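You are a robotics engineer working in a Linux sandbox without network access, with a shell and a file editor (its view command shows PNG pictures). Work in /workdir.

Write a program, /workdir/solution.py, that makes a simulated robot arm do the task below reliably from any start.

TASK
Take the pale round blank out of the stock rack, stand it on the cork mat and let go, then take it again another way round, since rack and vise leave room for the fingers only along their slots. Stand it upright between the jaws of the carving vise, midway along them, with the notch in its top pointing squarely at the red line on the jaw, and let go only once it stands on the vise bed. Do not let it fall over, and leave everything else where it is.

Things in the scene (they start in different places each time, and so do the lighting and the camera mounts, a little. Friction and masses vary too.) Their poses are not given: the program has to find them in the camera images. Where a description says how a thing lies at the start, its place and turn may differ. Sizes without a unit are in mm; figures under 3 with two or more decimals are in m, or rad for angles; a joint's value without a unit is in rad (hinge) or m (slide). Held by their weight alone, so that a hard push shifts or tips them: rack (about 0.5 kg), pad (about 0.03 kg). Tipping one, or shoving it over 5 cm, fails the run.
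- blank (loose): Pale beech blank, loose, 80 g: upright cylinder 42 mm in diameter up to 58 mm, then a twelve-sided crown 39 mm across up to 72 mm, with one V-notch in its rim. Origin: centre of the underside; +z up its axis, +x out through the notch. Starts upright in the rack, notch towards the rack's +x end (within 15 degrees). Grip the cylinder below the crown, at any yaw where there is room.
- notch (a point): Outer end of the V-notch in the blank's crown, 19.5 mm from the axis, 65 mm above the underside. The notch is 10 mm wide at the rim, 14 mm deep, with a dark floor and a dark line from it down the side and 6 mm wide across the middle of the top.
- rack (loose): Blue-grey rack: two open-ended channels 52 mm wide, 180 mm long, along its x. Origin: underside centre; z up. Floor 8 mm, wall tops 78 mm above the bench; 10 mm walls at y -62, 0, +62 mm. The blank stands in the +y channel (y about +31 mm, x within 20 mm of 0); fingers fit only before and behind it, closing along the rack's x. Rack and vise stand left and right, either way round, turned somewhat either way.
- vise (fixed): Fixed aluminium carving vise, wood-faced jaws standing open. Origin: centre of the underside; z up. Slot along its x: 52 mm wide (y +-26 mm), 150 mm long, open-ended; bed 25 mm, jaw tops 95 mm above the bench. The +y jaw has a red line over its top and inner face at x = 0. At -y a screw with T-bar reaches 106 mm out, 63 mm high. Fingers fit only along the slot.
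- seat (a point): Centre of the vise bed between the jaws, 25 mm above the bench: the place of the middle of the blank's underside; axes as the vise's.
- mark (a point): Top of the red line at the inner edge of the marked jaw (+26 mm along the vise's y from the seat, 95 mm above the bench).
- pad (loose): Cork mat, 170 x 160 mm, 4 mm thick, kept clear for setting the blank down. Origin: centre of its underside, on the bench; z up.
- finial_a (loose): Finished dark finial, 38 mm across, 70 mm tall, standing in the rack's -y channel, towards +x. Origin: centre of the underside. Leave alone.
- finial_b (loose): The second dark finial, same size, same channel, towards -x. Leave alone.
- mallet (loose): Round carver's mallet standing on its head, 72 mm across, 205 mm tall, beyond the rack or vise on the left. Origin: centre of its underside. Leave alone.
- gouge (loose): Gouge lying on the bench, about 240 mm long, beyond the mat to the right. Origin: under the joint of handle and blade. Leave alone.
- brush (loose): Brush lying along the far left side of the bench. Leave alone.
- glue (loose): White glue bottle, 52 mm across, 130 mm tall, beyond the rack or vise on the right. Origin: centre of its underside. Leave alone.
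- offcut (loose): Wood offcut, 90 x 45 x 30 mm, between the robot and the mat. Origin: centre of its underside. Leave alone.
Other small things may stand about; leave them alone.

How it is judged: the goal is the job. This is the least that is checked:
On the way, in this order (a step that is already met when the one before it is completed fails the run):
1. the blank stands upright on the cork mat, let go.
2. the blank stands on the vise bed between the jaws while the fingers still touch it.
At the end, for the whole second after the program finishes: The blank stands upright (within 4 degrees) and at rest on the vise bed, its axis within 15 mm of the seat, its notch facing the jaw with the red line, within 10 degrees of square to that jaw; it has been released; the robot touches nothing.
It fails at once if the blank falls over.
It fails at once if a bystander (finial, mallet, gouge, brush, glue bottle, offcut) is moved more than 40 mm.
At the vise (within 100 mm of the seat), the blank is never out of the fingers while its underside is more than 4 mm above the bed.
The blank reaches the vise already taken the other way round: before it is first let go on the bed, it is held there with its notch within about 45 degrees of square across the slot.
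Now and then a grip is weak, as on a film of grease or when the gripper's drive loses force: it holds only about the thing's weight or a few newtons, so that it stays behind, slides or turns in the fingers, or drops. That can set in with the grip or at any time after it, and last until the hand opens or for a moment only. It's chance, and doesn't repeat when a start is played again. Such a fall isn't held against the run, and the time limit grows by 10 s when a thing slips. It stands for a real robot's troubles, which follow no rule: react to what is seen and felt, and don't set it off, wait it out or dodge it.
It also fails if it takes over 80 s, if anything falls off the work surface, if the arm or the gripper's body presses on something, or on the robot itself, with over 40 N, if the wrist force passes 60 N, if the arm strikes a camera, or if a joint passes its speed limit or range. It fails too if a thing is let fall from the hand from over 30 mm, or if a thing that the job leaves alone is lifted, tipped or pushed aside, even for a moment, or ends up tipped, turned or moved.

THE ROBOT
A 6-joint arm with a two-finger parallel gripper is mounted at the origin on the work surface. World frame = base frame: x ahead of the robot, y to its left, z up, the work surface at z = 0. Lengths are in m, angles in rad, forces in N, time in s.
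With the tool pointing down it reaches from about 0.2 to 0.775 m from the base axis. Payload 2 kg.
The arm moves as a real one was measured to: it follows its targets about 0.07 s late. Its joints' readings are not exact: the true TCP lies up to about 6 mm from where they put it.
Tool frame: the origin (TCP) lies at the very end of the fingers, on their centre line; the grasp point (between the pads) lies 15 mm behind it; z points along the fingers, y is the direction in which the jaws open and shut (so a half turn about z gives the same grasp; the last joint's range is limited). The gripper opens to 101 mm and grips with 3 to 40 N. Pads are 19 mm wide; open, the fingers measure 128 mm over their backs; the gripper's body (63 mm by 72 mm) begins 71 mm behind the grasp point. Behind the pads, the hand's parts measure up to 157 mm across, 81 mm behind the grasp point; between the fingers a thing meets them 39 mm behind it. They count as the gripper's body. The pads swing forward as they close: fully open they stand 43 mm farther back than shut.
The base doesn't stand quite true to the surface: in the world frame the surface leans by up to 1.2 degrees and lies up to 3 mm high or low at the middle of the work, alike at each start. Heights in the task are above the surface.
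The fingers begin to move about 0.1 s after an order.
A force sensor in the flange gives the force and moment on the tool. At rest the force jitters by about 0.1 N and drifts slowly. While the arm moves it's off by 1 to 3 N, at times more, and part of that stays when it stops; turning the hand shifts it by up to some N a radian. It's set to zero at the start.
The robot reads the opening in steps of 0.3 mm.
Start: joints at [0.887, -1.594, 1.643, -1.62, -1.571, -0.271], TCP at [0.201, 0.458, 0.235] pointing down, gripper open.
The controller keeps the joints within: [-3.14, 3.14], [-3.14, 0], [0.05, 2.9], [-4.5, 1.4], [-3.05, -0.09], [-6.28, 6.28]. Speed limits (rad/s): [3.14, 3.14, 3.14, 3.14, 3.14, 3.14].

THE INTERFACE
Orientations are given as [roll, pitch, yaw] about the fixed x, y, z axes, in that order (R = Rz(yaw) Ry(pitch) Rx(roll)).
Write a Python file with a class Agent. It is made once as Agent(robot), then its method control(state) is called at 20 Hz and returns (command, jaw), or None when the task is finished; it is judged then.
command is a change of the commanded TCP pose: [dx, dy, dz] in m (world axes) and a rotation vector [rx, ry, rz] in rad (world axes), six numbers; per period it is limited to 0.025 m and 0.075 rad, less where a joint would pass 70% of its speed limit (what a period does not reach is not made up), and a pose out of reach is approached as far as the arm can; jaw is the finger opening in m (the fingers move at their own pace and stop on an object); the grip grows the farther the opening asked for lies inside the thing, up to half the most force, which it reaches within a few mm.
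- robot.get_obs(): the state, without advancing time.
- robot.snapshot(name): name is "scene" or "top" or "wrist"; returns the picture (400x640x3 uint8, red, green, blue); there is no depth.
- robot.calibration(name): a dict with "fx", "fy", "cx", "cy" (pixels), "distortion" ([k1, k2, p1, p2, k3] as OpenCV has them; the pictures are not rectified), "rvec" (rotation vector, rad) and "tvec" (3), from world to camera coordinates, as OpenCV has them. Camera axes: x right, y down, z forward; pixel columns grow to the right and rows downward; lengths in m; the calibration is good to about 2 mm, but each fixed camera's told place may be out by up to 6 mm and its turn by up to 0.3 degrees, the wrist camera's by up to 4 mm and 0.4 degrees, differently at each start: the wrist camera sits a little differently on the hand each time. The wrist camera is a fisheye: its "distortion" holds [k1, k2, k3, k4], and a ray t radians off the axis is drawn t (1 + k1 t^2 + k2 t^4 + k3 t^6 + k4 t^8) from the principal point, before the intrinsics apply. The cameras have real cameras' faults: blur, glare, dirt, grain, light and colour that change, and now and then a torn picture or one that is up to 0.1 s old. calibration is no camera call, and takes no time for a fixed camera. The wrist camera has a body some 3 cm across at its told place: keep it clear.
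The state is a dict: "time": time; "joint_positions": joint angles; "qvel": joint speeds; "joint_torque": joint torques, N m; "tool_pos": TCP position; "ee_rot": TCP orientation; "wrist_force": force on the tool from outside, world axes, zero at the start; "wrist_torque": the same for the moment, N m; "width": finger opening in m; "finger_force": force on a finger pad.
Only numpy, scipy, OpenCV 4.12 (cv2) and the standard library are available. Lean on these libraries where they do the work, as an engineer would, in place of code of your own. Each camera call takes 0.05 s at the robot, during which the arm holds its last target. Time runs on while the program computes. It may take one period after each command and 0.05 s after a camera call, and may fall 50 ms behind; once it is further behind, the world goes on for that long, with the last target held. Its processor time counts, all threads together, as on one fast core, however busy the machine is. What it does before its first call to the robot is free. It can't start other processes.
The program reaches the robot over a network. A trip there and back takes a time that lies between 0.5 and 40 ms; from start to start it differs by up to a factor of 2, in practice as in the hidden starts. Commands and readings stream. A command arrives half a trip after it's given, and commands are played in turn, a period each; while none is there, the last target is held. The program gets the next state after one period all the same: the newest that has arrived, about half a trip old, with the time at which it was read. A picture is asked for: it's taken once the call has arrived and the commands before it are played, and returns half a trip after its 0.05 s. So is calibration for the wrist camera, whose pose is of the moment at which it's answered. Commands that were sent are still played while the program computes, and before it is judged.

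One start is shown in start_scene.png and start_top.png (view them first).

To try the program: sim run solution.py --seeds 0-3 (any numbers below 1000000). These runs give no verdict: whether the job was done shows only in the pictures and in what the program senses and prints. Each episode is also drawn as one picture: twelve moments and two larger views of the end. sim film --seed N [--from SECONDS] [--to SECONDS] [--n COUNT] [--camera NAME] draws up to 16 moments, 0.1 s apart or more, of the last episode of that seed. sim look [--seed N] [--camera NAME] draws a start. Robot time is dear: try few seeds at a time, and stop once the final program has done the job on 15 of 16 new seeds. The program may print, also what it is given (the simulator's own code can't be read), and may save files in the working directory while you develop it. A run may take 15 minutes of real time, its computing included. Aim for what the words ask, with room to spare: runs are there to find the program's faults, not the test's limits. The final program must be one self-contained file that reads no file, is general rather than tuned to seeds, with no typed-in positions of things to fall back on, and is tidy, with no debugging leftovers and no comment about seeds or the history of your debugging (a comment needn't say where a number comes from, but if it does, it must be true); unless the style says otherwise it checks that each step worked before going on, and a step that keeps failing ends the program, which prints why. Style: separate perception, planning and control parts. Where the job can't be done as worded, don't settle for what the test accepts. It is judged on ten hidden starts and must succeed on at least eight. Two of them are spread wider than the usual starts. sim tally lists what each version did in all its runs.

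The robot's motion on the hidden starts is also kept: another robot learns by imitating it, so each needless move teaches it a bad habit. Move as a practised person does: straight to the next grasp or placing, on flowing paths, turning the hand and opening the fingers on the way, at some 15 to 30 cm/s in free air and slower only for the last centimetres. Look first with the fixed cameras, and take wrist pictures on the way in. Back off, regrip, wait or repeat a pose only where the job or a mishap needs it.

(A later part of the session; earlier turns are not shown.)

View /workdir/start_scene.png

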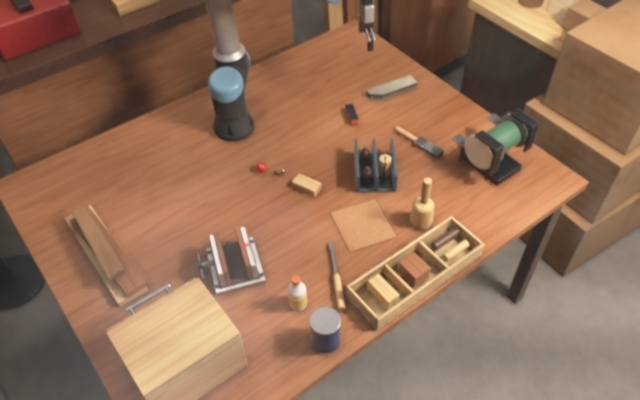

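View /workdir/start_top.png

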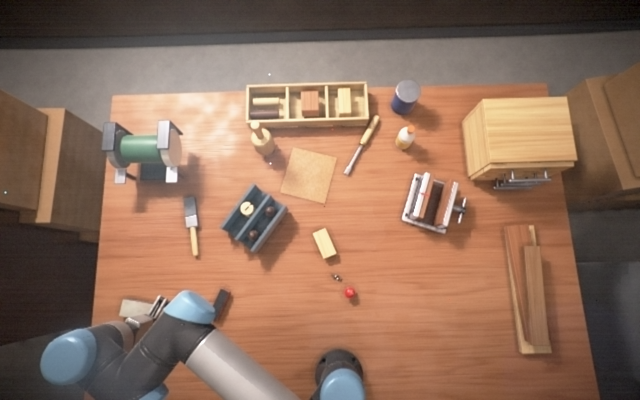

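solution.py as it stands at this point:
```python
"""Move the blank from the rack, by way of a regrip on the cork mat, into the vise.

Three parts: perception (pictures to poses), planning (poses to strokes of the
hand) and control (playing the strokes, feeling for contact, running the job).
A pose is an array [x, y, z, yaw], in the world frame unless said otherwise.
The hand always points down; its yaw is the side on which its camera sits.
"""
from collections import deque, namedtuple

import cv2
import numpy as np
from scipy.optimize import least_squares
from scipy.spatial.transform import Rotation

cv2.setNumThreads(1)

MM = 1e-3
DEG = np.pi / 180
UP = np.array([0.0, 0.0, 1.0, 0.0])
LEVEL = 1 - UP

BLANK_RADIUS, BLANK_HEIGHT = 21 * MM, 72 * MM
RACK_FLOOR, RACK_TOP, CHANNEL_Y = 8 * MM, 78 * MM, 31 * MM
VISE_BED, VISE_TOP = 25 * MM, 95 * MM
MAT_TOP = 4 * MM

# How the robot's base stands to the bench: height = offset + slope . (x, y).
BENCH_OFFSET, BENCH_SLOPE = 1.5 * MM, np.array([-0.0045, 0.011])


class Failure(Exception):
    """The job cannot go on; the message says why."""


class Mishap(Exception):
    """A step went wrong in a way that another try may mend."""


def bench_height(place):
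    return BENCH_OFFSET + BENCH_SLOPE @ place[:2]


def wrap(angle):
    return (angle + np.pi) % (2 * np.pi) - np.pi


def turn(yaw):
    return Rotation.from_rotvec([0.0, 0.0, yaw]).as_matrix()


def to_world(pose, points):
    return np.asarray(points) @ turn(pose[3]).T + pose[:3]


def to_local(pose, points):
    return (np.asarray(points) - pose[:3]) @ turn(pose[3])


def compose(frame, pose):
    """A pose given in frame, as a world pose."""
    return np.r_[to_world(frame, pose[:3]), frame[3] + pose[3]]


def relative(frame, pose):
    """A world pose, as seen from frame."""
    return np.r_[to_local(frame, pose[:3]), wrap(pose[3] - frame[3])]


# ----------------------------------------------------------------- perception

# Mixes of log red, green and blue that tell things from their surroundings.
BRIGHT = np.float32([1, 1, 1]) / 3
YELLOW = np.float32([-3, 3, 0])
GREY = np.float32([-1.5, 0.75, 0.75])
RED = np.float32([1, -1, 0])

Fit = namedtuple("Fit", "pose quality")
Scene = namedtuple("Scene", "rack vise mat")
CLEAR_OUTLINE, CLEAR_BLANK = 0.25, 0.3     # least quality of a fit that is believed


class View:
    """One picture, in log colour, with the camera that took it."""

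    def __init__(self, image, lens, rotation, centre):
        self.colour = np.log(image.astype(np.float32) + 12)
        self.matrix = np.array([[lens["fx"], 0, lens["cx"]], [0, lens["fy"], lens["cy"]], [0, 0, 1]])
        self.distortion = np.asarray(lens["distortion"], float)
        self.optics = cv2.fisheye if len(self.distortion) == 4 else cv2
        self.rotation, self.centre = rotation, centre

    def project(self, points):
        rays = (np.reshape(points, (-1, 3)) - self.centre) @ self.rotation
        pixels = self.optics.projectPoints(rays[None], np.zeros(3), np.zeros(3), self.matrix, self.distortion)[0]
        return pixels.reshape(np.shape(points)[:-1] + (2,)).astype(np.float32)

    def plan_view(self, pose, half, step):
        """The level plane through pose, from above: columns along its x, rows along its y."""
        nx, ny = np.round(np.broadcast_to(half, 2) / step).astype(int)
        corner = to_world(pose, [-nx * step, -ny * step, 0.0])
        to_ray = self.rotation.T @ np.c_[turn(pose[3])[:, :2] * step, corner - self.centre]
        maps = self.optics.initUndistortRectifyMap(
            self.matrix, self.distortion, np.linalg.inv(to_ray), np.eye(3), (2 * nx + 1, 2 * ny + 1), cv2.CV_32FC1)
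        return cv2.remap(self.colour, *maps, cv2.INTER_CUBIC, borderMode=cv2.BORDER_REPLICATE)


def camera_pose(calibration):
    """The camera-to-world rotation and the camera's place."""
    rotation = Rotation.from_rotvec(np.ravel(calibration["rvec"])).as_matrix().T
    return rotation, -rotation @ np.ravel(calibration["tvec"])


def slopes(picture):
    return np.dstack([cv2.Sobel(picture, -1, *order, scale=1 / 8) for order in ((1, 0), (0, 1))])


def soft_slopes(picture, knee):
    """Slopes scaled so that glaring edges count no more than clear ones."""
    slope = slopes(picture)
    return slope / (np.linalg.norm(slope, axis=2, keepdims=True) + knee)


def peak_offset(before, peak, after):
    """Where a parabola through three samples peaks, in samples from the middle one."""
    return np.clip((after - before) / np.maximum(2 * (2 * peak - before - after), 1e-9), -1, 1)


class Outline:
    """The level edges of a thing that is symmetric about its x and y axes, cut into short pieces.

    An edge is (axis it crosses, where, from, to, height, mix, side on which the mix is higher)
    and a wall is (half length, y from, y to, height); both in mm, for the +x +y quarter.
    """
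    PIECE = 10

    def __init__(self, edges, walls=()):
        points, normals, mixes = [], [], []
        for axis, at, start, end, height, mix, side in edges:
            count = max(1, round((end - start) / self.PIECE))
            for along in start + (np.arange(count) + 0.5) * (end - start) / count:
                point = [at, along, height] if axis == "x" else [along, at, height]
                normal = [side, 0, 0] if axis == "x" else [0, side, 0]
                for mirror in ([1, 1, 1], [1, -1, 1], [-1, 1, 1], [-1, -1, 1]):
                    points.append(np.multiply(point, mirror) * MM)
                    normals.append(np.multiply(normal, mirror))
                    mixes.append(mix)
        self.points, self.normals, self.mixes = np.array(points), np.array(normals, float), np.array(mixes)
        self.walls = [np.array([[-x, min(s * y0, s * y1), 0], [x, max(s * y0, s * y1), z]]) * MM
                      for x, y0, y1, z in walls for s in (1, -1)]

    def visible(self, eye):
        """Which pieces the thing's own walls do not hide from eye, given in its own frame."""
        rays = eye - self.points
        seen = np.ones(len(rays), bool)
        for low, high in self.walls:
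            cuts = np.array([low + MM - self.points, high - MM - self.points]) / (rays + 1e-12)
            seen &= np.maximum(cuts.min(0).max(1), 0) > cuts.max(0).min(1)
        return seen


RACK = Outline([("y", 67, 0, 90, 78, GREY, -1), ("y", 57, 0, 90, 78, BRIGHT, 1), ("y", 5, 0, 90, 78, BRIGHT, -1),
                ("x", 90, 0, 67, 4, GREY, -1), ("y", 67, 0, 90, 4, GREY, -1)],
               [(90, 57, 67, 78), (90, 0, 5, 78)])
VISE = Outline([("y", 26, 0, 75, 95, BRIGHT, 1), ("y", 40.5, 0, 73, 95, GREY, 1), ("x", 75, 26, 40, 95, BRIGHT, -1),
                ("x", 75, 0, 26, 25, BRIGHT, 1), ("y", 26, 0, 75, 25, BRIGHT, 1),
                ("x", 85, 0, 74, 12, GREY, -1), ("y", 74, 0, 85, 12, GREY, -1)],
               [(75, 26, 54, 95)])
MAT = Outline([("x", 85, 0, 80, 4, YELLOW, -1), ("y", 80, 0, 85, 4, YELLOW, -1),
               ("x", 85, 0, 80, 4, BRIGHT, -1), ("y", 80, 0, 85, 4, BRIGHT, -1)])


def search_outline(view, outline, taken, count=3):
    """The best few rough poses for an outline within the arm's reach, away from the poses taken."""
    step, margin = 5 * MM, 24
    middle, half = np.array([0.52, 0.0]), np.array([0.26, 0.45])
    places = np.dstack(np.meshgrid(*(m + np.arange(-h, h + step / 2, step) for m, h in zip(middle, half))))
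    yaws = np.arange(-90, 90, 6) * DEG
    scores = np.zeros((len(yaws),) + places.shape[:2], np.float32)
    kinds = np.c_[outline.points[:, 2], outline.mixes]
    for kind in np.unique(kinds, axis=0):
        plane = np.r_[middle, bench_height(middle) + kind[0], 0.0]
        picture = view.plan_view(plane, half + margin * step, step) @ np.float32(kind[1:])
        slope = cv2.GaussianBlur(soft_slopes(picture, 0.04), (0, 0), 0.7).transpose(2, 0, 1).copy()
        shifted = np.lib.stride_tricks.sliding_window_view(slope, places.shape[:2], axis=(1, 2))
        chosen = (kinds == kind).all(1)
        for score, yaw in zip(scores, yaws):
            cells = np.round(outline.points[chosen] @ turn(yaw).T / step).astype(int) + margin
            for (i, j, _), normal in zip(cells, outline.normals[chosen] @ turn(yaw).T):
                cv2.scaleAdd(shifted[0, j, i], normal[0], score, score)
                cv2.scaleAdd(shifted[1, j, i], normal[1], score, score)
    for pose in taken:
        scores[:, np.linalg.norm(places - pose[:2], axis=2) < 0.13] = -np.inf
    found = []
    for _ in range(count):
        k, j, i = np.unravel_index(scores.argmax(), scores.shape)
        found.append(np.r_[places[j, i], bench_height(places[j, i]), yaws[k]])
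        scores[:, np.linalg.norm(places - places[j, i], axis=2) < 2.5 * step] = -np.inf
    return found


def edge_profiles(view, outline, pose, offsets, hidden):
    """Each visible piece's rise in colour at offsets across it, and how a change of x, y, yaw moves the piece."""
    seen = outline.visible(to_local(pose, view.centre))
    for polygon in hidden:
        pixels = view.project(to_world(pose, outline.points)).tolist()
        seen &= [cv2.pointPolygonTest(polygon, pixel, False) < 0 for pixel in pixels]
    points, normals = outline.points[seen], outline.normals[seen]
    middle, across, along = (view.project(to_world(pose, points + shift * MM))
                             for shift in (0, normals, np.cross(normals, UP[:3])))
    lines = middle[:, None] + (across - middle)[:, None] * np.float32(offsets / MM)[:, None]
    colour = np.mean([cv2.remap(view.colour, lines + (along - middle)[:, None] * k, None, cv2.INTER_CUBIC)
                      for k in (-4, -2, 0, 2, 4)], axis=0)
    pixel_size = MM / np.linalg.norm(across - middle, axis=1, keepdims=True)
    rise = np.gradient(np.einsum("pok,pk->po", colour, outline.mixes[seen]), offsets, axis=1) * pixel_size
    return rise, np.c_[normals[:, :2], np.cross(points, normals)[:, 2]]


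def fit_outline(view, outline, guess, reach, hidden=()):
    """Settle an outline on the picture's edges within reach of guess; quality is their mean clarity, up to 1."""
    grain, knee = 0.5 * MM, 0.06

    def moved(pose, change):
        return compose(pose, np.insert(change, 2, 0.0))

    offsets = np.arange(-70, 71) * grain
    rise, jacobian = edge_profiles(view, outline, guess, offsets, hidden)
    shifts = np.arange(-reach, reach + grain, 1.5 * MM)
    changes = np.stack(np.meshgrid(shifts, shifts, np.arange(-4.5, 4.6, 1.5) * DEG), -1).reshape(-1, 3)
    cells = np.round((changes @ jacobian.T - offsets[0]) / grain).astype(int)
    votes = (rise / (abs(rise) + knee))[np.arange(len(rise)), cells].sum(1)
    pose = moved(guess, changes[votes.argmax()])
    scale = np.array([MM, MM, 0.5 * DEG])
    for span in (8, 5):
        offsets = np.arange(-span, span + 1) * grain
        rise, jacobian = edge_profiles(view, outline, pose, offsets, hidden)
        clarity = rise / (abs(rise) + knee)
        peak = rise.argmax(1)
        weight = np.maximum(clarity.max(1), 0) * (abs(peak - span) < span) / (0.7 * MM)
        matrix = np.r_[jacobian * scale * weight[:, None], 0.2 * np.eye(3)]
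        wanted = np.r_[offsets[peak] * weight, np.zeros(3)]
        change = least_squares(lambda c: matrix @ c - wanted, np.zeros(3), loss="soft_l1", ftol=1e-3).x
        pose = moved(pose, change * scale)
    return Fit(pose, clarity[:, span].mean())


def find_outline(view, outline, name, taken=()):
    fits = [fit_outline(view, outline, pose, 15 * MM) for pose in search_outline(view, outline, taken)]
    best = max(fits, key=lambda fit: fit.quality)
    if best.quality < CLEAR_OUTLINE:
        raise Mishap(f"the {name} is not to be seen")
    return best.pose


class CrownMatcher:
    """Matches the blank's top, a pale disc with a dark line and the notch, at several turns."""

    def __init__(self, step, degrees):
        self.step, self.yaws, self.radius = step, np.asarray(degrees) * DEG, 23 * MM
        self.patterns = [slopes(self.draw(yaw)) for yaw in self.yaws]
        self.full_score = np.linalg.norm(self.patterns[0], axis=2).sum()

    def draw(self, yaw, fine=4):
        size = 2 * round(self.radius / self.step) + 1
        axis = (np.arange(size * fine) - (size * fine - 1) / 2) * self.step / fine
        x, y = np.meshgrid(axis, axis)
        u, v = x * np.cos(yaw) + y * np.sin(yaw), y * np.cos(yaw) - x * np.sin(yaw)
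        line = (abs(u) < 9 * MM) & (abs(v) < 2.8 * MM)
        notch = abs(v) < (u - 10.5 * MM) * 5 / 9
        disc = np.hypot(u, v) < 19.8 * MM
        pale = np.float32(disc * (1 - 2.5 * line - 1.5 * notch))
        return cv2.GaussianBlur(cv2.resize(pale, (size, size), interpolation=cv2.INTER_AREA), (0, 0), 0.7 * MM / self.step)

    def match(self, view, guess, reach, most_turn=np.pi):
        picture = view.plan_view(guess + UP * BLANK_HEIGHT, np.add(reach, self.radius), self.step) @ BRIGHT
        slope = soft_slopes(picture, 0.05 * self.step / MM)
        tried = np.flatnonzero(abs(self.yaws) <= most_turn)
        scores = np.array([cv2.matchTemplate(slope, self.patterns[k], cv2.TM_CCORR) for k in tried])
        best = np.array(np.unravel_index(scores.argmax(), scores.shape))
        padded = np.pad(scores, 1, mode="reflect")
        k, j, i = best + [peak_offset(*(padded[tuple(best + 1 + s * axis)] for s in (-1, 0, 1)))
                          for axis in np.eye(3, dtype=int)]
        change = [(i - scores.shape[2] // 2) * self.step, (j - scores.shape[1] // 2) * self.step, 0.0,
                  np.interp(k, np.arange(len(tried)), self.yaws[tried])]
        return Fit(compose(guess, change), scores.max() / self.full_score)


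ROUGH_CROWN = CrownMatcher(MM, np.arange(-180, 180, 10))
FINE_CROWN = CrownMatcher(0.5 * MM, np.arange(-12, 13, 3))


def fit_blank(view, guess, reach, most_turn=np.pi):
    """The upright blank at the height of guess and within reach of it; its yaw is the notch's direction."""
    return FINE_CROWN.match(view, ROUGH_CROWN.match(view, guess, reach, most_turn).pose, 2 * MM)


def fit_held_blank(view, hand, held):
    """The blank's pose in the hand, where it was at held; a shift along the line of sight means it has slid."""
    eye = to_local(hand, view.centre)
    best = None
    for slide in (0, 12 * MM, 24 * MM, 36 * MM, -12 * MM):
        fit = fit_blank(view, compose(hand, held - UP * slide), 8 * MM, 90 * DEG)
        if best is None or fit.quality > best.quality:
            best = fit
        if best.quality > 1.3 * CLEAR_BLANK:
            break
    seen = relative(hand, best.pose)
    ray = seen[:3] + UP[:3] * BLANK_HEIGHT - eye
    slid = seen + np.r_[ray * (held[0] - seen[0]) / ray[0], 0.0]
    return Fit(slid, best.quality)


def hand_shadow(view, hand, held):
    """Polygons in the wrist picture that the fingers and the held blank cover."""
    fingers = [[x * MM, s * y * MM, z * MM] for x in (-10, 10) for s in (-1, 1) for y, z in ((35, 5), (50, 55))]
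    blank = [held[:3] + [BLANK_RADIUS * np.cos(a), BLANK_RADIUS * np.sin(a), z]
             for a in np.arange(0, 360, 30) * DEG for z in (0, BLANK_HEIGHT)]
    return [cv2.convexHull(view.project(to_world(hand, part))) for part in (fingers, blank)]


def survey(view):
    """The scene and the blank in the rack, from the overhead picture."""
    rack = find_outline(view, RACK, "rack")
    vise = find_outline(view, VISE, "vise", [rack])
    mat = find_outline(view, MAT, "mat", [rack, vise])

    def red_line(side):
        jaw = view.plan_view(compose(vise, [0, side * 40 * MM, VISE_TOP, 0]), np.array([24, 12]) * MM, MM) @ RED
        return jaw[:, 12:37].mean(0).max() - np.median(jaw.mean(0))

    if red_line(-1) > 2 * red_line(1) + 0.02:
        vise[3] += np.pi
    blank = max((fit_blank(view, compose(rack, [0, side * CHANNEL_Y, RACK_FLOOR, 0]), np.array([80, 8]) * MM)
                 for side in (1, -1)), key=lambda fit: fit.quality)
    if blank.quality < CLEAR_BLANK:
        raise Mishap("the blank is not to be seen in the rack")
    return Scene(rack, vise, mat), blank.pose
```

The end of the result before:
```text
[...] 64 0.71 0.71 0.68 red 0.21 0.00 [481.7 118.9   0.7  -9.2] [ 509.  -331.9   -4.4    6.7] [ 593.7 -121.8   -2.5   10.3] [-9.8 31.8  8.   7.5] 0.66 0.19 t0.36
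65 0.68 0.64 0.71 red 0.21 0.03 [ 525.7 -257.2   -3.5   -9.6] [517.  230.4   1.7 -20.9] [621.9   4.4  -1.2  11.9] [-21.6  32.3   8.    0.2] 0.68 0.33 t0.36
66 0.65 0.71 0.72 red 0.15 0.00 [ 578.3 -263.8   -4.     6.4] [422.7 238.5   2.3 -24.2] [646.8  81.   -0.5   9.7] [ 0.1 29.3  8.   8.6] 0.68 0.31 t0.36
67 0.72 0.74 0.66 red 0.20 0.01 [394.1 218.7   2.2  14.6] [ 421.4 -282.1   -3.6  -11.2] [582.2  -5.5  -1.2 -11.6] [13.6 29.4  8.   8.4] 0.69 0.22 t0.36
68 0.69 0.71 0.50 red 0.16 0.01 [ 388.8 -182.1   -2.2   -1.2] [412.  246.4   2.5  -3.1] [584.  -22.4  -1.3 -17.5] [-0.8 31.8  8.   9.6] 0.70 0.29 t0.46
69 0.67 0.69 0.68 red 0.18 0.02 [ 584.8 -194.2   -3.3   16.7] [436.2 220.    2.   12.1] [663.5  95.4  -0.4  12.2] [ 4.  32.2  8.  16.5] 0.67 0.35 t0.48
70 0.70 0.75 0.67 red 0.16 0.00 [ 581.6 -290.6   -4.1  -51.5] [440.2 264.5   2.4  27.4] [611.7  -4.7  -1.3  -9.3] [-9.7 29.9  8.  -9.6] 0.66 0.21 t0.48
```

```bash
cd /workdir; cat > dev/t4.py <<'E'
import sys,pickle,time;sys.path.insert(0,'.')
from solution import *
np.set_printoptions(precision=2,suppress=True,linewidth=170)
rng=np.random.default_rng(0)
M=ROUGH_CROWN;P=M.draw(0.);S=slopes(P);ax=np.arange(-23,24);rr=np.hypot(*np.meshgrid(ax,ax))
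def qs(v,f):
    p=v.plan_view(f.pose+UP*.072,.023,MM)@BRIGHT;s=soft_slopes(p,.05);m=rr<21.5;i=rr<17
    n=lambda a,b:(a*b).sum()/np.linalg.norm(a)/np.linalg.norm(b)
    r=slopes(p)
    return [f.quality,n(s[m],S[m]),n(s[i],S[i]),n(r[i],S[i]),np.corrcoef(p[i],P[i])[0,1]]
T=[];F=[]
for k in range(4):
    sh,log,info=pickle.load(open(f'data/v1_{k}.pkl','rb'))
    for name,im,lens,R,c,h,a,b in sh:
        v=View(im,lens,R,c)
        if name in('end','rack_moving'):continue
        g=info['blank'] if name=='rack' else h-UP*.028
        T.append(qs(v,fit_blank(v,g,.016)))
        for _ in range(4):
            a=rng.uniform(-1.8,1.8)+h[3];r=rng.uniform(.07,.13)
            F.append(qs(v,fit_blank(v,g+[r*np.cos(a),r*np.sin(a),0,0],.025)))
print(np.percentile(T,[0,2,5,10,25,50],axis=0));print(np.percentile(F,[50,90,98,100],axis=0))
cal=pickle.load(open('data/start0.pkl','rb'))['top_cal'];T=[];F=[];ims=[]
for i in list(range(2,20))+[25,47,53,54,56,59,65]:
    im=cv2.imread(f'looks/top_{i}.png');v=View(im[...,::-1],cal,*camera_pose(cal));s,b=survey(v)
    T.append(qs(v,Fit(b,0)));F.append(qs(v,fit_blank(v, compose(s.rack, [0, -CHANNEL_Y, RACK_FLOOR, 0]), np.array([80, 8]) * MM)))
    if i in(25,47,53,54,59,11):ims.append(np.exp(v.plan_view(b+UP*.072,.04,.0003))[...,::-1]-12)
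print(np.percentile(T,[0,5,50],axis=0));print(np.percentile(F,[50,100],axis=0));cv2.imwrite('pics/a.png',np.hstack(ims))
E
OPENBLAS_NUM_THREADS=1 python3 dev/t4.py
```

View /workdir/pics/a.png

```text
[[0.25 0.35 0.43 0.27 0.29]
 [0.3  0.43 0.53 0.48 0.49]
 [0.38 0.48 0.55 0.51 0.52]
 [0.4  0.54 0.57 0.58 0.58]
 [0.47 0.63 0.62 0.75 0.72]
 [0.62 0.66 0.66 0.84 0.8 ]]
[[0.21 0.29 0.35 0.36 0.38]
 [0.27 0.36 0.45 0.51 0.57]
 [0.32 0.42 0.55 0.59 0.66]
 [0.35 0.49 0.62 0.7  0.84]]
[[0.   0.67 0.66 0.77 0.88]
 [0.   0.7  0.67 0.77 0.89]
 [0.   0.72 0.73 0.81 0.92]]
[[0.27 0.3  0.4  0.42 0.46]
 [0.36 0.43 0.48 0.54 0.58]]
[ WARN:0@27.248] global loadsave.cpp:1063 imwrite_ Unsupported depth image for selected encoder is fallbacked to CV_8U.
```

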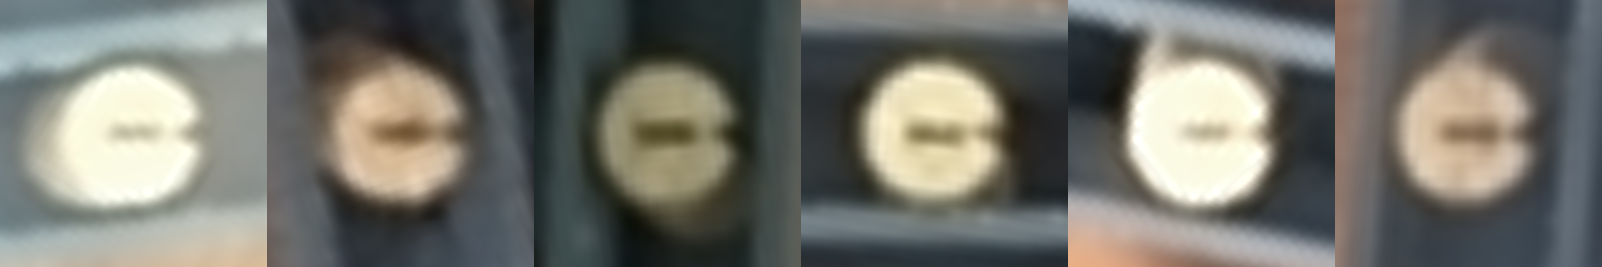

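```bash
cd /workdir; python3 - <<'E'
s=open('solution.py').read()
s=s.replace('''CLEAR_OUTLINE, CLEAR_BLANK = 0.25, 0.3     # least quality of a fit that is believed
''','''
# The least quality of a fit: for an outline, for the blank where it is expected, for the blank anywhere.
CLEAR_OUTLINE, CLEAR_BLANK, SURE_BLANK = 0.25, 0.35, 0.53
''')
a=s.index("class CrownMatcher");b=s.index("def hand_shadow")
s=s[:a]+'''class CrownMatcher:
    """Matches the blank's top, a pale disc with a dark line and the notch, at several turns."""
    HALF = 23 * MM

    def __init__(self, step, degrees):
        self.step, self.yaws = step, np.asarray(degrees) * DEG
        self.size = 2 * round(self.HALF / step) + 1
        self.patterns = [slopes(self.draw(yaw)) for yaw in self.yaws]

    def draw(self, yaw, fine=4):
        """The line and the notch are drawn stronger than the rim, which shadows often blur."""
        axis = (np.arange(self.size * fine) - (self.size * fine - 1) / 2) * self.step / fine
        x, y = np.meshgrid(axis, axis)
        u, v = x * np.cos(yaw) + y * np.sin(yaw), y * np.cos(yaw) - x * np.sin(yaw)
        disc = np.hypot(u, v) < 19.8 * MM
        line = (abs(u) < 9 * MM) & (abs(v) < 2.8 * MM)
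        notch = abs(v) < (u - 10.5 * MM) * 5 / 9
        drawing = np.float32(disc * (1 - 2.5 * line - 1.5 * notch))
        drawing = cv2.resize(drawing, (self.size, self.size), interpolation=cv2.INTER_AREA)
        return cv2.GaussianBlur(drawing, (0, 0), 0.7 * MM / self.step)

    def top_slopes(self, view, pose, reach):
        picture = view.plan_view(pose + UP * BLANK_HEIGHT, np.add(reach, self.HALF), self.step) @ BRIGHT
        return soft_slopes(picture, 0.05 * self.step / MM)

    def match(self, view, guess, reach, most_turn=np.pi):
        slope = self.top_slopes(view, guess, reach)
        tried = np.flatnonzero(abs(self.yaws) <= most_turn)
        scores = np.array([cv2.matchTemplate(slope, self.patterns[k], cv2.TM_CCORR) for k in tried])
        best = np.array(np.unravel_index(scores.argmax(), scores.shape))
        padded = np.pad(scores, 1, mode="reflect")
        k, j, i = best + [peak_offset(*(padded[tuple(best + 1 + s * axis)] for s in (-1, 0, 1)))
                          for axis in np.eye(3, dtype=int)]
        return compose(guess, [(i - scores.shape[2] // 2) * self.step, (j - scores.shape[1] // 2) * self.step,
                               0.0, np.interp(k, np.arange(len(tried)), self.yaws[tried])])

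    def likeness(self, view, pose):
        """How much the picture at pose looks like the blank's top, up to 1."""
        axis = (np.arange(self.size) - self.size // 2) * self.step
        inside = np.hypot(*np.meshgrid(axis, axis)) < 21.5 * MM
        seen, pattern = self.top_slopes(view, pose, 0.0)[inside], self.patterns[abs(self.yaws).argmin()][inside]
        return (seen * pattern).sum() / (np.linalg.norm(seen) * np.linalg.norm(pattern) + 1e-9)


ROUGH_CROWN = CrownMatcher(MM, np.arange(-180, 180, 10))
FINE_CROWN = CrownMatcher(0.5 * MM, np.arange(-9, 10, 3))


def fit_blank(view, guess, reach, most_turn=np.pi):
    """The upright blank at the height of guess and within reach of it; its yaw is the notch's direction."""
    pose = FINE_CROWN.match(view, ROUGH_CROWN.match(view, guess, reach, most_turn), 2 * MM)
    return Fit(pose, ROUGH_CROWN.likeness(view, pose))


def fit_held_blank(view, hand, held):
    """The blank's pose in the hand, where it last was at held.

    It slides along the fingers, not across them, so its line of sight tells how far it has slid.
    """
    best = fit_blank(view, compose(hand, held), 8 * MM, 90 * DEG)
    for slide in (14 * MM, 28 * MM, 42 * MM, -14 * MM):
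        if best.quality > SURE_BLANK:
            break
        fit = fit_blank(view, compose(hand, held - UP * slide), 8 * MM, 90 * DEG)
        if fit.quality > best.quality + 0.1:
            best = fit
    seen = relative(hand, best.pose)
    sight = (seen + UP * BLANK_HEIGHT)[:3] - to_local(hand, view.centre)
    return Fit(seen + np.r_[sight * (held[0] - seen[0]) / sight[0], 0.0], best.quality)


'''+s[b:]
s=s.replace('''    blank = max((fit_blank(view, compose(rack, [0, side * CHANNEL_Y, RACK_FLOOR, 0]), np.array([80, 8]) * MM)
                 for side in (1, -1)), key=lambda fit: fit.quality)
    if blank.quality < CLEAR_BLANK:
        raise Mishap("the blank is not to be seen in the rack")
    return Scene(rack, vise, mat), blank.pose
''','''    blank = search_blank(view, rack_places(rack))
    if blank.quality < SURE_BLANK:
        raise Mishap("the blank is not to be seen in the rack")
    return Scene(rack, vise, mat), blank.pose
''')
s=s.replace('''def survey(view):''','''def rack_places(rack):
    """Where in the rack the blank can stand: each place is a pose and a reach along its x and y."""
    return [(compose(rack, [0, side * CHANNEL_Y, RACK_FLOOR, 0]), np.array([80, 8]) * MM) for side in (1, -1)]


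def search_blank(view, places):
    return max((fit_blank(view, *place) for place in places), key=lambda fit: fit.quality)


def survey(view):''')
s+='''

# ------------------------------------------------------------------- planning

PERIOD = 0.05
FREE_SPEED, SLOT_SPEED, LOOK_SPEED, TOUCH_SPEED = 0.28, 0.13, 0.055, 0.014
TURN_SPEED = 1.35

GRIP_HEIGHT = 28 * MM       # of the TCP above the blank's underside: the pads then lie on the cylinder
CARRY_HEIGHT = 0.16         # of the TCP: the blank clears rack and vise, the knuckles clear the mallet
LOOK_RUN = 40 * MM          # the slow stretch above a slot in which the hand lines itself up
OPEN, OPEN_IN_VISE, SHUT = 64 * MM, 58 * MM, 32 * MM

# The camera rides on the right of the fingers, away from the tall mallet. In the vise that is the
# screw's side, so the notch has to point away from the camera.
CAMERA_SIDE = -90 * DEG
NOTCH_IN_HAND = 180 * DEG
MOST_SKEW = 8 * DEG         # how far the fingers may be turned from a slot's direction


def stroke(change, speed):
    """A straight move that starts and ends softly, as one step for each period."""
    distance = np.linalg.norm(change[:3])
    cruise = max(distance / speed, abs(change[3]) / TURN_SPEED) / PERIOD
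    ramp = int(np.clip(np.ceil(np.sqrt(max(distance / (1.8 * MM), abs(change[3]) / (0.5 * DEG)))), 3, 8))
    shape = np.convolve(np.ones(max(1, int(np.ceil(cruise)))), np.hanning(ramp + 2)[1:-1])
    return np.outer(shape / shape.sum(), change)


class Path:
    """The commanded pose of the hand and its steps to come. Strokes that overlap add up to a curve."""

    def __init__(self, pose):
        self.pose, self.steps, self.last_step = pose, np.zeros((0, 4)), np.zeros(4)

    def __len__(self):
        return len(self.steps)

    @property
    def goal(self):
        return self.pose + self.steps.sum(0)

    def add(self, change, speed, start=0):
        """Add a stroke that starts some periods from now; returns the number of periods to its end."""
        steps, start = stroke(change, speed), max(start, 0)
        end = start + len(steps)
        self.steps = np.pad(self.steps, ((0, max(end - len(self), 0)), (0, 0)))
        self.steps[start:end] += steps
        return end

    def add_height(self, height, speed, start=0):
        return self.add(UP * (height - self.goal[2]), speed, start)

    def brake(self, periods):
        self.steps = np.outer(np.linspace(1, 0, periods + 2)[1:-1], self.last_step)

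    def advance(self):
        self.last_step, self.steps = self.steps[:1].sum(0), self.steps[1:]
        self.pose = self.pose + self.last_step
        return self.last_step


def plan_crossing(path, goal, clear_height, carry_height):
    """Rise to carry_height, setting off for goal on passing clear_height; returns the periods until over it."""
    start = 0
    if path.goal[2] < carry_height:
        path.add_height(carry_height, FREE_SPEED)
        start = np.searchsorted(path.pose[2] + np.cumsum(path.steps[:, 2]), min(clear_height, carry_height - MM))
    return path.add((goal - path.goal) * LEVEL, FREE_SPEED, start)


def plan_approach(path, gate, clear_height):
    """Arc over to above gate and sink slowly to it; returns the periods until the hand is steady enough to look."""
    hover = gate[2] + LOOK_RUN
    far = np.linalg.norm((gate - path.goal)[:2]) > 40 * MM
    arrival = plan_crossing(path, gate, clear_height, max(hover, CARRY_HEIGHT) if far else hover)
    drop = UP * (hover - path.goal[2])
    path.add(drop, FREE_SPEED, arrival - len(stroke(drop, FREE_SPEED)))
    arrival = len(path)
    path.add_height(gate[2], LOOK_SPEED, arrival - 4)
    return arrival + 2


def slot_around(scene, place):
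    """The rack or the vise if place is in or beside it, else None."""
    for thing, half in ((scene.rack, (0.1, 0.09)), (scene.vise, (0.09, 0.09))):
        if (abs(to_local(thing, place[:3])[:2]) < half).all():
            return thing
    return None


def grip_pose(scene, blank):
    """Fingers along the slot that the blank stands in; in the open, the way round that the vise needs."""
    slot = slot_around(scene, blank)
    if slot is not None:
        yaw = slot[3] + CAMERA_SIDE
    else:
        yaw = CAMERA_SIDE + np.clip(wrap(blank[3] - NOTCH_IN_HAND - CAMERA_SIDE), -100 * DEG, 100 * DEG)
    return np.r_[blank[:2], blank[2] + GRIP_HEIGHT, yaw]


def notch_error(held):
    return wrap(held[3] - NOTCH_IN_HAND)


def mat_yaw(scene, hand_yaw, held):
    """The hand's yaw for setting down: the least turning in all, with the camera on its side throughout."""
    regrip = notch_error(held)
    halfway = (hand_yaw + scene.vise[3] + CAMERA_SIDE - regrip) / 2
    return np.clip(halfway, CAMERA_SIDE - 90 * DEG - min(regrip, 0), CAMERA_SIDE + 90 * DEG - max(regrip, 0))


def vise_pose(vise, held, height):
    """The hand pose that puts the held blank over the seat with its notch at the red line."""
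    yaw = vise[3] + CAMERA_SIDE - np.clip(notch_error(held), -MOST_SKEW, MOST_SKEW)
    return np.r_[vise[:2] - (turn(yaw) @ held[:3])[:2], height, yaw]


# -------------------------------------------------------------------- control

KNOCK_FORCE, TOUCH_FORCE, FIRM_GRIP = 9.0, 3.0, 8.0
MOST_MISHAPS = 6


class Cameras:
    """Takes pictures and gives them their camera poses."""

    def __init__(self, robot):
        self.robot = robot
        self.wrist_lens = robot.calibration("wrist")
        state = robot.get_obs()
        tool = Rotation.from_euler("xyz", state["ee_rot"]).as_matrix()
        rotation, centre = camera_pose(self.wrist_lens)
        self.mount_rotation, self.mount_place = tool.T @ rotation, tool.T @ (centre - state["tool_pos"])

    def fixed(self, name):
        """The median of three pictures, which removes grain and a torn one."""
        lens = self.robot.calibration(name)
        return View(np.median([self.robot.snapshot(name) for _ in range(3)], axis=0), lens, *camera_pose(lens))

    def wrist(self):
        """A wrist view and the hand's pose when it was taken."""
        before = self.robot.get_obs()
        image = self.robot.snapshot("wrist")
        after = self.robot.get_obs()
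        share = PERIOD / max(after["time"] - before["time"], PERIOD)
        place = after["tool_pos"] + share * (before["tool_pos"] - after["tool_pos"])
        tool = Rotation.from_euler("xyz", after["ee_rot"]).as_matrix()
        view = View(image, self.wrist_lens, tool @ self.mount_rotation, place + tool @ self.mount_place)
        return view, np.r_[place, after["ee_rot"][2]]


class Arm:
    """Plays the path and works the fingers. Methods that take time are generators: one yield is one period."""

    def __init__(self, state):
        self.path = Path(np.r_[state["tool_pos"], state["ee_rot"][2]])
        self.jaw = state["width"]
        self.gripping = False
        self.state, self.lift_forces, self.commanded = state, deque([0.0], 30), deque([self.path.pose], 8)

    def sense(self, state):
        self.state = state
        self.lift_forces.append(state["wrist_force"][2])

    def command(self):
        step = self.path.advance()
        self.commanded.append(self.path.pose)
        return np.r_[step[:3], 0.0, 0.0, step[3]], self.jaw

    @property
    def pose(self):
        yaw = self.path.pose[3]
        return np.r_[self.state["tool_pos"], yaw + wrap(self.state["ee_rot"][2] - yaw)]

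    def has_blank(self):
        return 36.5 * MM < self.state["width"] < 46 * MM

    def wait(self, periods):
        for _ in range(periods):
            yield
            if self.gripping and not self.has_blank():
                raise Mishap("the blank slipped out of the fingers")

    def play(self, leave=0):
        yield from self.wait(len(self.path) - leave)

    def own_up(self):
        """If the controller cut steps short, so that the hand is off its recent path, take that as the new start."""
        gaps = np.array(self.commanded) - self.pose
        gap = np.clip(0, gaps.min(0), gaps.max(0))
        self.path.pose = self.path.pose - gap * (abs(gap) > [MM, MM, MM, DEG])

    def stop_on_contact(self):
        self.path.brake(0)
        self.path.steps = np.array([UP * (self.pose[2] + 0.2 * MM - self.path.pose[2])])
        yield

    def descend(self, leave=0):
        """Play the path until something resists; returns whether it did."""
        free = np.median(self.lift_forces)
        while len(self.path) > leave:
            yield from self.wait(1)
            if self.lift_forces[-1] - free > KNOCK_FORCE:
                yield from self.stop_on_contact()
                return True
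        return False

    def feel_down(self, lowest):
        """Creep down, no further than lowest, until the force rises; returns whether it did."""
        free = np.median(self.lift_forces)
        self.path.add_height(lowest, TOUCH_SPEED)
        for _ in range(len(self.path) + 2):
            yield from self.wait(1)
            force = self.lift_forces[-1] - free
            sudden = self.lift_forces[-1] - self.lift_forces[-4] > 0.7 * TOUCH_FORCE
            if force > (TOUCH_FORCE if sudden else 2 * TOUCH_FORCE):
                yield from self.stop_on_contact()
                return True
        return False

    def close(self):
        self.jaw = SHUT
        for _ in range(16):
            yield
            if self.has_blank() and self.state["finger_force"] > FIRM_GRIP:
                self.gripping = True
                return
        raise Mishap("the grip is weak" if self.has_blank() else "the fingers missed the blank")

    def open(self, width):
        self.gripping, self.jaw = False, width
        for _ in range(30):
            yield
            if self.state["width"] > 50 * MM:
                return
        raise Failure("the fingers do not open")


class Job:
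    """The steps of the task, each checked before the next."""

    def __init__(self, arm, cameras):
        self.arm, self.path, self.cameras = arm, arm.path, cameras
        self.home = arm.pose
        self.scene = None
        self.blank = None           # where the blank stands, or last stood
        self.held = None            # its pose in the hand
        self.side_bias = 0.0        # how far off centre the wrist camera shows a blank that the fingers have centred
        self.been_on_mat = False

    def run(self):
        self.look_round()
        mishaps = 0
        while True:
            try:
                if not self.arm.gripping:
                    yield from self.pick()
                if self.been_on_mat and abs(notch_error(self.held)) < MOST_SKEW:
                    yield from self.stand_in_vise()
                    return
                repeated = self.been_on_mat
                yield from self.stand_on_mat()
                mishaps += repeated
                if mishaps > MOST_MISHAPS:
                    raise Failure("the blank does not stay the right way round in the fingers")
            except Mishap as mishap:
                mishaps += 1
                if mishaps > MOST_MISHAPS:
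                    raise Failure(f"too many mishaps, the last being that {mishap}") from None
                print(f"Trying again at {self.arm.state['time']:.1f} s: {mishap}.")
                yield from self.recover()

    def look_round(self):
        for camera in ("top", "top", "scene"):
            try:
                self.scene, self.blank = survey(self.cameras.fixed(camera))
                return
            except Mishap as mishap:
                reason = str(mishap)
        raise Failure(reason)

    def line_up(self, first_look, aim):
        """While sinking towards a slot, steer to the pose that aim() sees until a look confirms it."""
        yield from self.arm.wait(first_look)
        self.arm.own_up()
        for _ in range(5):
            goal = aim()
            if goal is not None:
                miss = goal - self.path.goal
                self.path.add(miss, SLOT_SPEED)
                if np.linalg.norm(miss[:3]) < 2.5 * MM and abs(miss[3]) < 2.5 * DEG:
                    return
            yield from self.arm.wait(max(len(self.path) - 1, 7 * (goal is not None), 2))
        raise Mishap("the wrist camera does not confirm the way in")

    def pick(self):
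        grip = grip_pose(self.scene, self.blank)
        self.arm.jaw = OPEN
        if np.linalg.norm((grip - self.path.goal)[:3]) > 12 * MM:
            yield from self.reach_for_blank(grip)
        else:
            yield from self.turn_round_blank(grip)
        yield from self.arm.close()
        view, hand = self.cameras.wrist()
        fit = fit_blank(view, self.blank, 8 * MM, 30 * DEG)
        self.held = relative(hand, fit.pose if fit.quality > CLEAR_BLANK else self.blank)
        self.side_bias = self.held[1]

    def reach_for_blank(self, grip):
        gate = grip + UP * (BLANK_HEIGHT - GRIP_HEIGHT)

        def aim():
            fit = fit_blank(self.cameras.wrist()[0], self.blank, 20 * MM)
            if fit.quality < CLEAR_BLANK:
                return None
            self.blank = fit.pose
            return np.r_[to_world(np.r_[fit.pose[:3], gate[3]], [0, -self.side_bias, 0])[:2], gate[2:]]

        yield from self.line_up(plan_approach(self.path, gate, VISE_TOP + 20 * MM), aim)
        self.path.add_height(grip[2], SLOT_SPEED)
        if (yield from self.arm.descend(leave=2)):
            raise Mishap("the fingers met something on the way down")

    def turn_round_blank(self, grip):
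        """Turn the open fingers about the standing blank and centre them on it."""
        self.path.add(np.r_[0.0, 0.0, grip[2:] - self.path.goal[2:]], SLOT_SPEED)
        yield from self.arm.wait(len(self.path) + 1)
        for _ in range(3):
            view, hand = self.cameras.wrist()
            fit = fit_blank(view, self.blank, 10 * MM, 30 * DEG)
            if fit.quality > CLEAR_BLANK:
                break
        else:
            raise Mishap("the blank is not seen standing between the fingers")
        self.blank = fit.pose
        along, across = relative(hand, fit.pose)[:2]
        # Along the pads the camera is less sure than the hand's own last grip.
        shift = [along - np.clip(along, -3 * MM, 3 * MM), across - self.side_bias, 0.0]
        self.path.add(np.r_[turn(hand[3]) @ shift, 0.0], SLOT_SPEED)

    def check_held(self):
        """Update the blank's pose in the hand from a wrist picture, which is returned."""
        view, hand = self.cameras.wrist()
        fit = fit_held_blank(view, hand, self.held)
        if fit.quality > CLEAR_BLANK:
            if abs(fit.pose[2] - self.held[2]) > 2 * MM:
                self.held[2] = fit.pose[2]
            self.held[3] = fit.pose[3]
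        return view, hand

    def clear_height(self):
        """The TCP height from which the held blank may move sideways."""
        surface = self.path.goal[2] + self.held[2]
        if slot_around(self.scene, self.path.goal) is None:
            return surface + 45 * MM - self.held[2]
        return bench_height(self.path.goal) + VISE_TOP + 5 * MM - self.held[2]

    def set_down(self, surface):
        """Finish the descent under way by touch, and make sure that the blank stands on the surface."""
        touched = yield from self.arm.descend(leave=2)
        for depth in (4 * MM, 10 * MM):
            hang = self.held[2]
            touched = touched or (yield from self.arm.feel_down(surface - hang - depth))
            _, hand = self.check_held()
            if hand[2] + self.held[2] > surface + 10 * MM:
                raise Mishap("the blank met something on the way down")
            pushed_up = self.held[2] > hang     # a weak grip gives way before the force rises
            if touched or pushed_up:
                self.blank = compose(hand, self.held)
                return
        raise Mishap("nothing is felt under the blank")

    def stand_on_mat(self):
        mat = self.scene.mat
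        surface = mat[2] + MAT_TOP
        goal = np.r_[mat[:3], mat_yaw(self.scene, self.path.goal[3], self.held)]
        arrival = plan_crossing(self.path, goal, self.clear_height(), CARRY_HEIGHT)
        yield from self.arm.wait(arrival - 7)
        self.check_held()
        self.path.add_height(surface - self.held[2] + 4 * MM, FREE_SPEED)
        yield from self.set_down(surface)
        yield from self.arm.open(OPEN)
        self.been_on_mat = True

    def stand_in_vise(self):
        def gate():
            return vise_pose(self.scene.vise, self.held, self.scene.vise[2] + VISE_TOP + 10 * MM - self.held[2])

        def aim():
            view, hand = self.check_held()
            if abs(notch_error(self.held)) > MOST_SKEW + 3 * DEG:
                raise Mishap("the blank has turned in the fingers")
            fit = fit_outline(view, VISE, self.scene.vise, 20 * MM, hand_shadow(view, hand, self.held))
            if fit.quality < CLEAR_OUTLINE:
                return None
            self.scene = self.scene._replace(vise=fit.pose)
            return gate()

        yield from self.line_up(plan_approach(self.path, gate(), self.clear_height()), aim)
        bed = self.scene.vise[2] + VISE_BED
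        self.path.add_height(bed - self.held[2] + 4 * MM, SLOT_SPEED)
        yield from self.set_down(bed)
        self.check_seating(self.blank)
        yield from self.arm.open(OPEN_IN_VISE)
        self.path.add_height(bed + BLANK_HEIGHT + 30 * MM, 0.7 * FREE_SPEED)
        yield from self.arm.wait(len(self.path) + 1)
        for _ in range(3):
            fit = fit_blank(self.cameras.wrist()[0], np.r_[self.blank[:2], bed, self.blank[3]], 20 * MM)
            if fit.quality > CLEAR_BLANK:
                self.blank = fit.pose
                offset, angle = self.check_seating(fit.pose)
                print(f"The blank stands in the vise, {offset / MM:.1f} mm from the seat, "
                      f"its notch {angle / DEG:.1f} degrees from square.")
                return
        raise Mishap("the blank is not seen standing in the vise")

    def check_seating(self, blank):
        seated = relative(self.scene.vise, blank)
        offset, angle = np.linalg.norm(seated[:2]), abs(wrap(seated[3] - 90 * DEG))
        if offset > 10 * MM or angle > 6 * DEG:
            raise Mishap(f"the blank is {offset / MM:.0f} mm and {angle / DEG:.0f} degrees off in the vise")
        return offset, angle

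    def recover(self):
        """Stop; if the blank is not in the hand, open up and find where it stands."""
        self.path.brake(4)
        self.arm.gripping = self.arm.gripping and self.arm.has_blank()
        if self.arm.gripping:
            yield from self.arm.play()
            return
        still_between_fingers = self.arm.has_blank()
        yield from self.arm.open(OPEN)
        if not still_between_fingers:
            yield from self.find_blank()

    def find_blank(self):
        """Look below the hand first, and then from overhead with the arm out of the way."""
        rack, vise, _ = self.scene
        slots = rack_places(rack) + [(vise + UP * VISE_BED, np.array([70, 8]) * MM)]
        self.path.add_height(max(self.path.goal[2], self.blank[2] + BLANK_HEIGHT + LOOK_RUN), FREE_SPEED)
        yield from self.arm.wait(len(self.path) + 3)
        view, hand = self.cameras.wrist()
        fit = fit_blank(view, self.blank, 20 * MM)
        if fit.quality < SURE_BLANK:
            below = np.r_[hand[:2], bench_height(hand) + MAT_TOP / 2, 0.0]
            fit = search_blank(view, slots + [(below, 0.12)])
        if fit.quality < SURE_BLANK:
            plan_crossing(self.path, self.home, CARRY_HEIGHT, self.home[2])
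            yield from self.arm.wait(len(self.path) + 3)
            fit = search_blank(self.cameras.fixed("top"), slots + [(below, 0.25)])
        if fit.quality < SURE_BLANK:
            raise Failure("the blank is nowhere to be seen upright; it has probably fallen over")
        self.blank = fit.pose


class Agent:
    def __init__(self, robot):
        cameras = Cameras(robot)
        self.arm = Arm(robot.get_obs())
        self.steps = Job(self.arm, cameras).run()

    def control(self, state):
        self.arm.sense(state)
        try:
            next(self.steps)
        except StopIteration:
            return None
        except Failure as failure:
            print(f"Giving up: {failure}.")
            return None
        return self.arm.command()
'''
open('solution.py','w').write(s)
E
cat > dev/tail.py <<'E'


# ---- development recorder
import pickle, os
_A = Agent; _w = Cameras.wrist; _f = Cameras.fixed; REC = dict(shots=[], log=[], ev=[])
import inspect
def _wrist(self):
    v, h = _w(self)
    who = '/'.join(sys._getframe(k).f_code.co_name for k in (1, 2))
    REC['shots'].append((who, np.uint8(np.round(np.exp(v.colour) - 12)), self.wrist_lens, v.rotation, v.centre, h, REC['log'][-1][0]['time']))
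    return v, h
import sys
Cameras.wrist = _wrist
def _spy(name):
    f = globals()[name]
    def g(*a, **k):
        r = f(*a, **k)
        if REC['log']: REC['ev'].append((REC['log'][-1][0]['time'], name, sys._getframe(1).f_code.co_name, r.pose.copy(), float(r.quality)))
        return r
    globals()[name] = g
for n in ('fit_blank', 'fit_held_blank', 'fit_outline'): _spy(n)
_J = Job.__init__
def _j(self, *a): _J(self, *a); REC['job'] = self
Job.__init__ = _j
class Agent(_A):
    def control(self, state):
        REC['log'].append((state, self.arm.path.pose.copy(), self.arm.jaw))
        r = _A.control(self, state)
        if r is None or len(REC['log']) % 2000 == 0:
            j = REC['job']; tag = '%03d_%03d' % (j.scene.mat[0] * 1e3, abs(j.scene.mat[1]) * 1e3)
            pickle.dump(dict(shots=REC['shots'], log=REC['log'], ev=REC['ev'], scene=tuple(j.scene), blank=j.blank), open(f'/workdir/data/r_{tag}.pkl', 'wb'))
            q = lambda n: min([e[4] for e in REC['ev'] if e[1] == n and e[2] not in ('fit_held_blank', '<genexpr>', '<listcomp>','find_outline')] or [0])
            print(tag, 'looks', len(REC['shots']), 'min q', ['%.2f' % q(n) for n in ('fit_blank', 'fit_held_blank', 'fit_outline')], 'held', (j.held / [MM, MM, MM, DEG]).round(1) if j.held is not None else None)
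        return r
E
cat > dev/go.sh <<'E'
cd /workdir; cat solution.py dev/tail.py > dev/rec.py; sim run dev/rec.py --seeds $1 | grep -v drawn
E
bash dev/go.sh 4-7
```

```text
seed 4: ran (17.24 s, 0.29 s of it while the program computed)
  peaks (forces smoothed over 0.04 s; joint_speed as a share of its limit): {'wrist_N': 14.94, 'joint_speed': 0.42}
  printed:
    The blank stands in the vise, 1.0 mm from the seat, its notch 1.2 degrees from square.
    594_025 looks 11 min q ['0.50', '0.55', '0.69'] held [   3.     0.8  -28.3 -179.4]
seed 5: ran (16.23 s, 0.29 s of it while the program computed)
  peaks (forces smoothed over 0.04 s; joint_speed as a share of its limit): {'wrist_N': 12.8, 'joint_speed': 0.45}
  printed:
    The blank stands in the vise, 0.9 mm from the seat, its notch 0.4 degrees from square.
    630_014 looks 11 min q ['0.54', '0.56', '0.69'] held [ 2.900e+00 -1.000e-01 -2.830e+01 -1.783e+02]
seed 6: ran (15.38 s, 0.26 s of it while the program computed)
  peaks (forces smoothed over 0.04 s; joint_speed as a share of its limit): {'wrist_N': 13.65, 'joint_speed': 0.42}
  printed:
    The blank stands in the vise, 1.0 mm from the seat, its notch 0.2 degrees from square.
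    630_113 looks 10 min q ['0.53', '0.57', '0.51'] held [  -0.4   -1.6  -28.2 -179.9]
seed 7: ran (16.95 s, 0.67 s of it while the program computed)
  peaks (forces smoothed over 0.04 s; joint_speed as a share of its limit): {'wrist_N': 6.14, 'joint_speed': 0.41}
  printed:
    The blank stands in the vise, 0.4 mm from the seat, its notch 0.4 degrees from square.
    687_066 looks 10 min q ['0.54', '0.53', '0.54'] held [  0.9   1.2 -28.  179.5]
4 run
```

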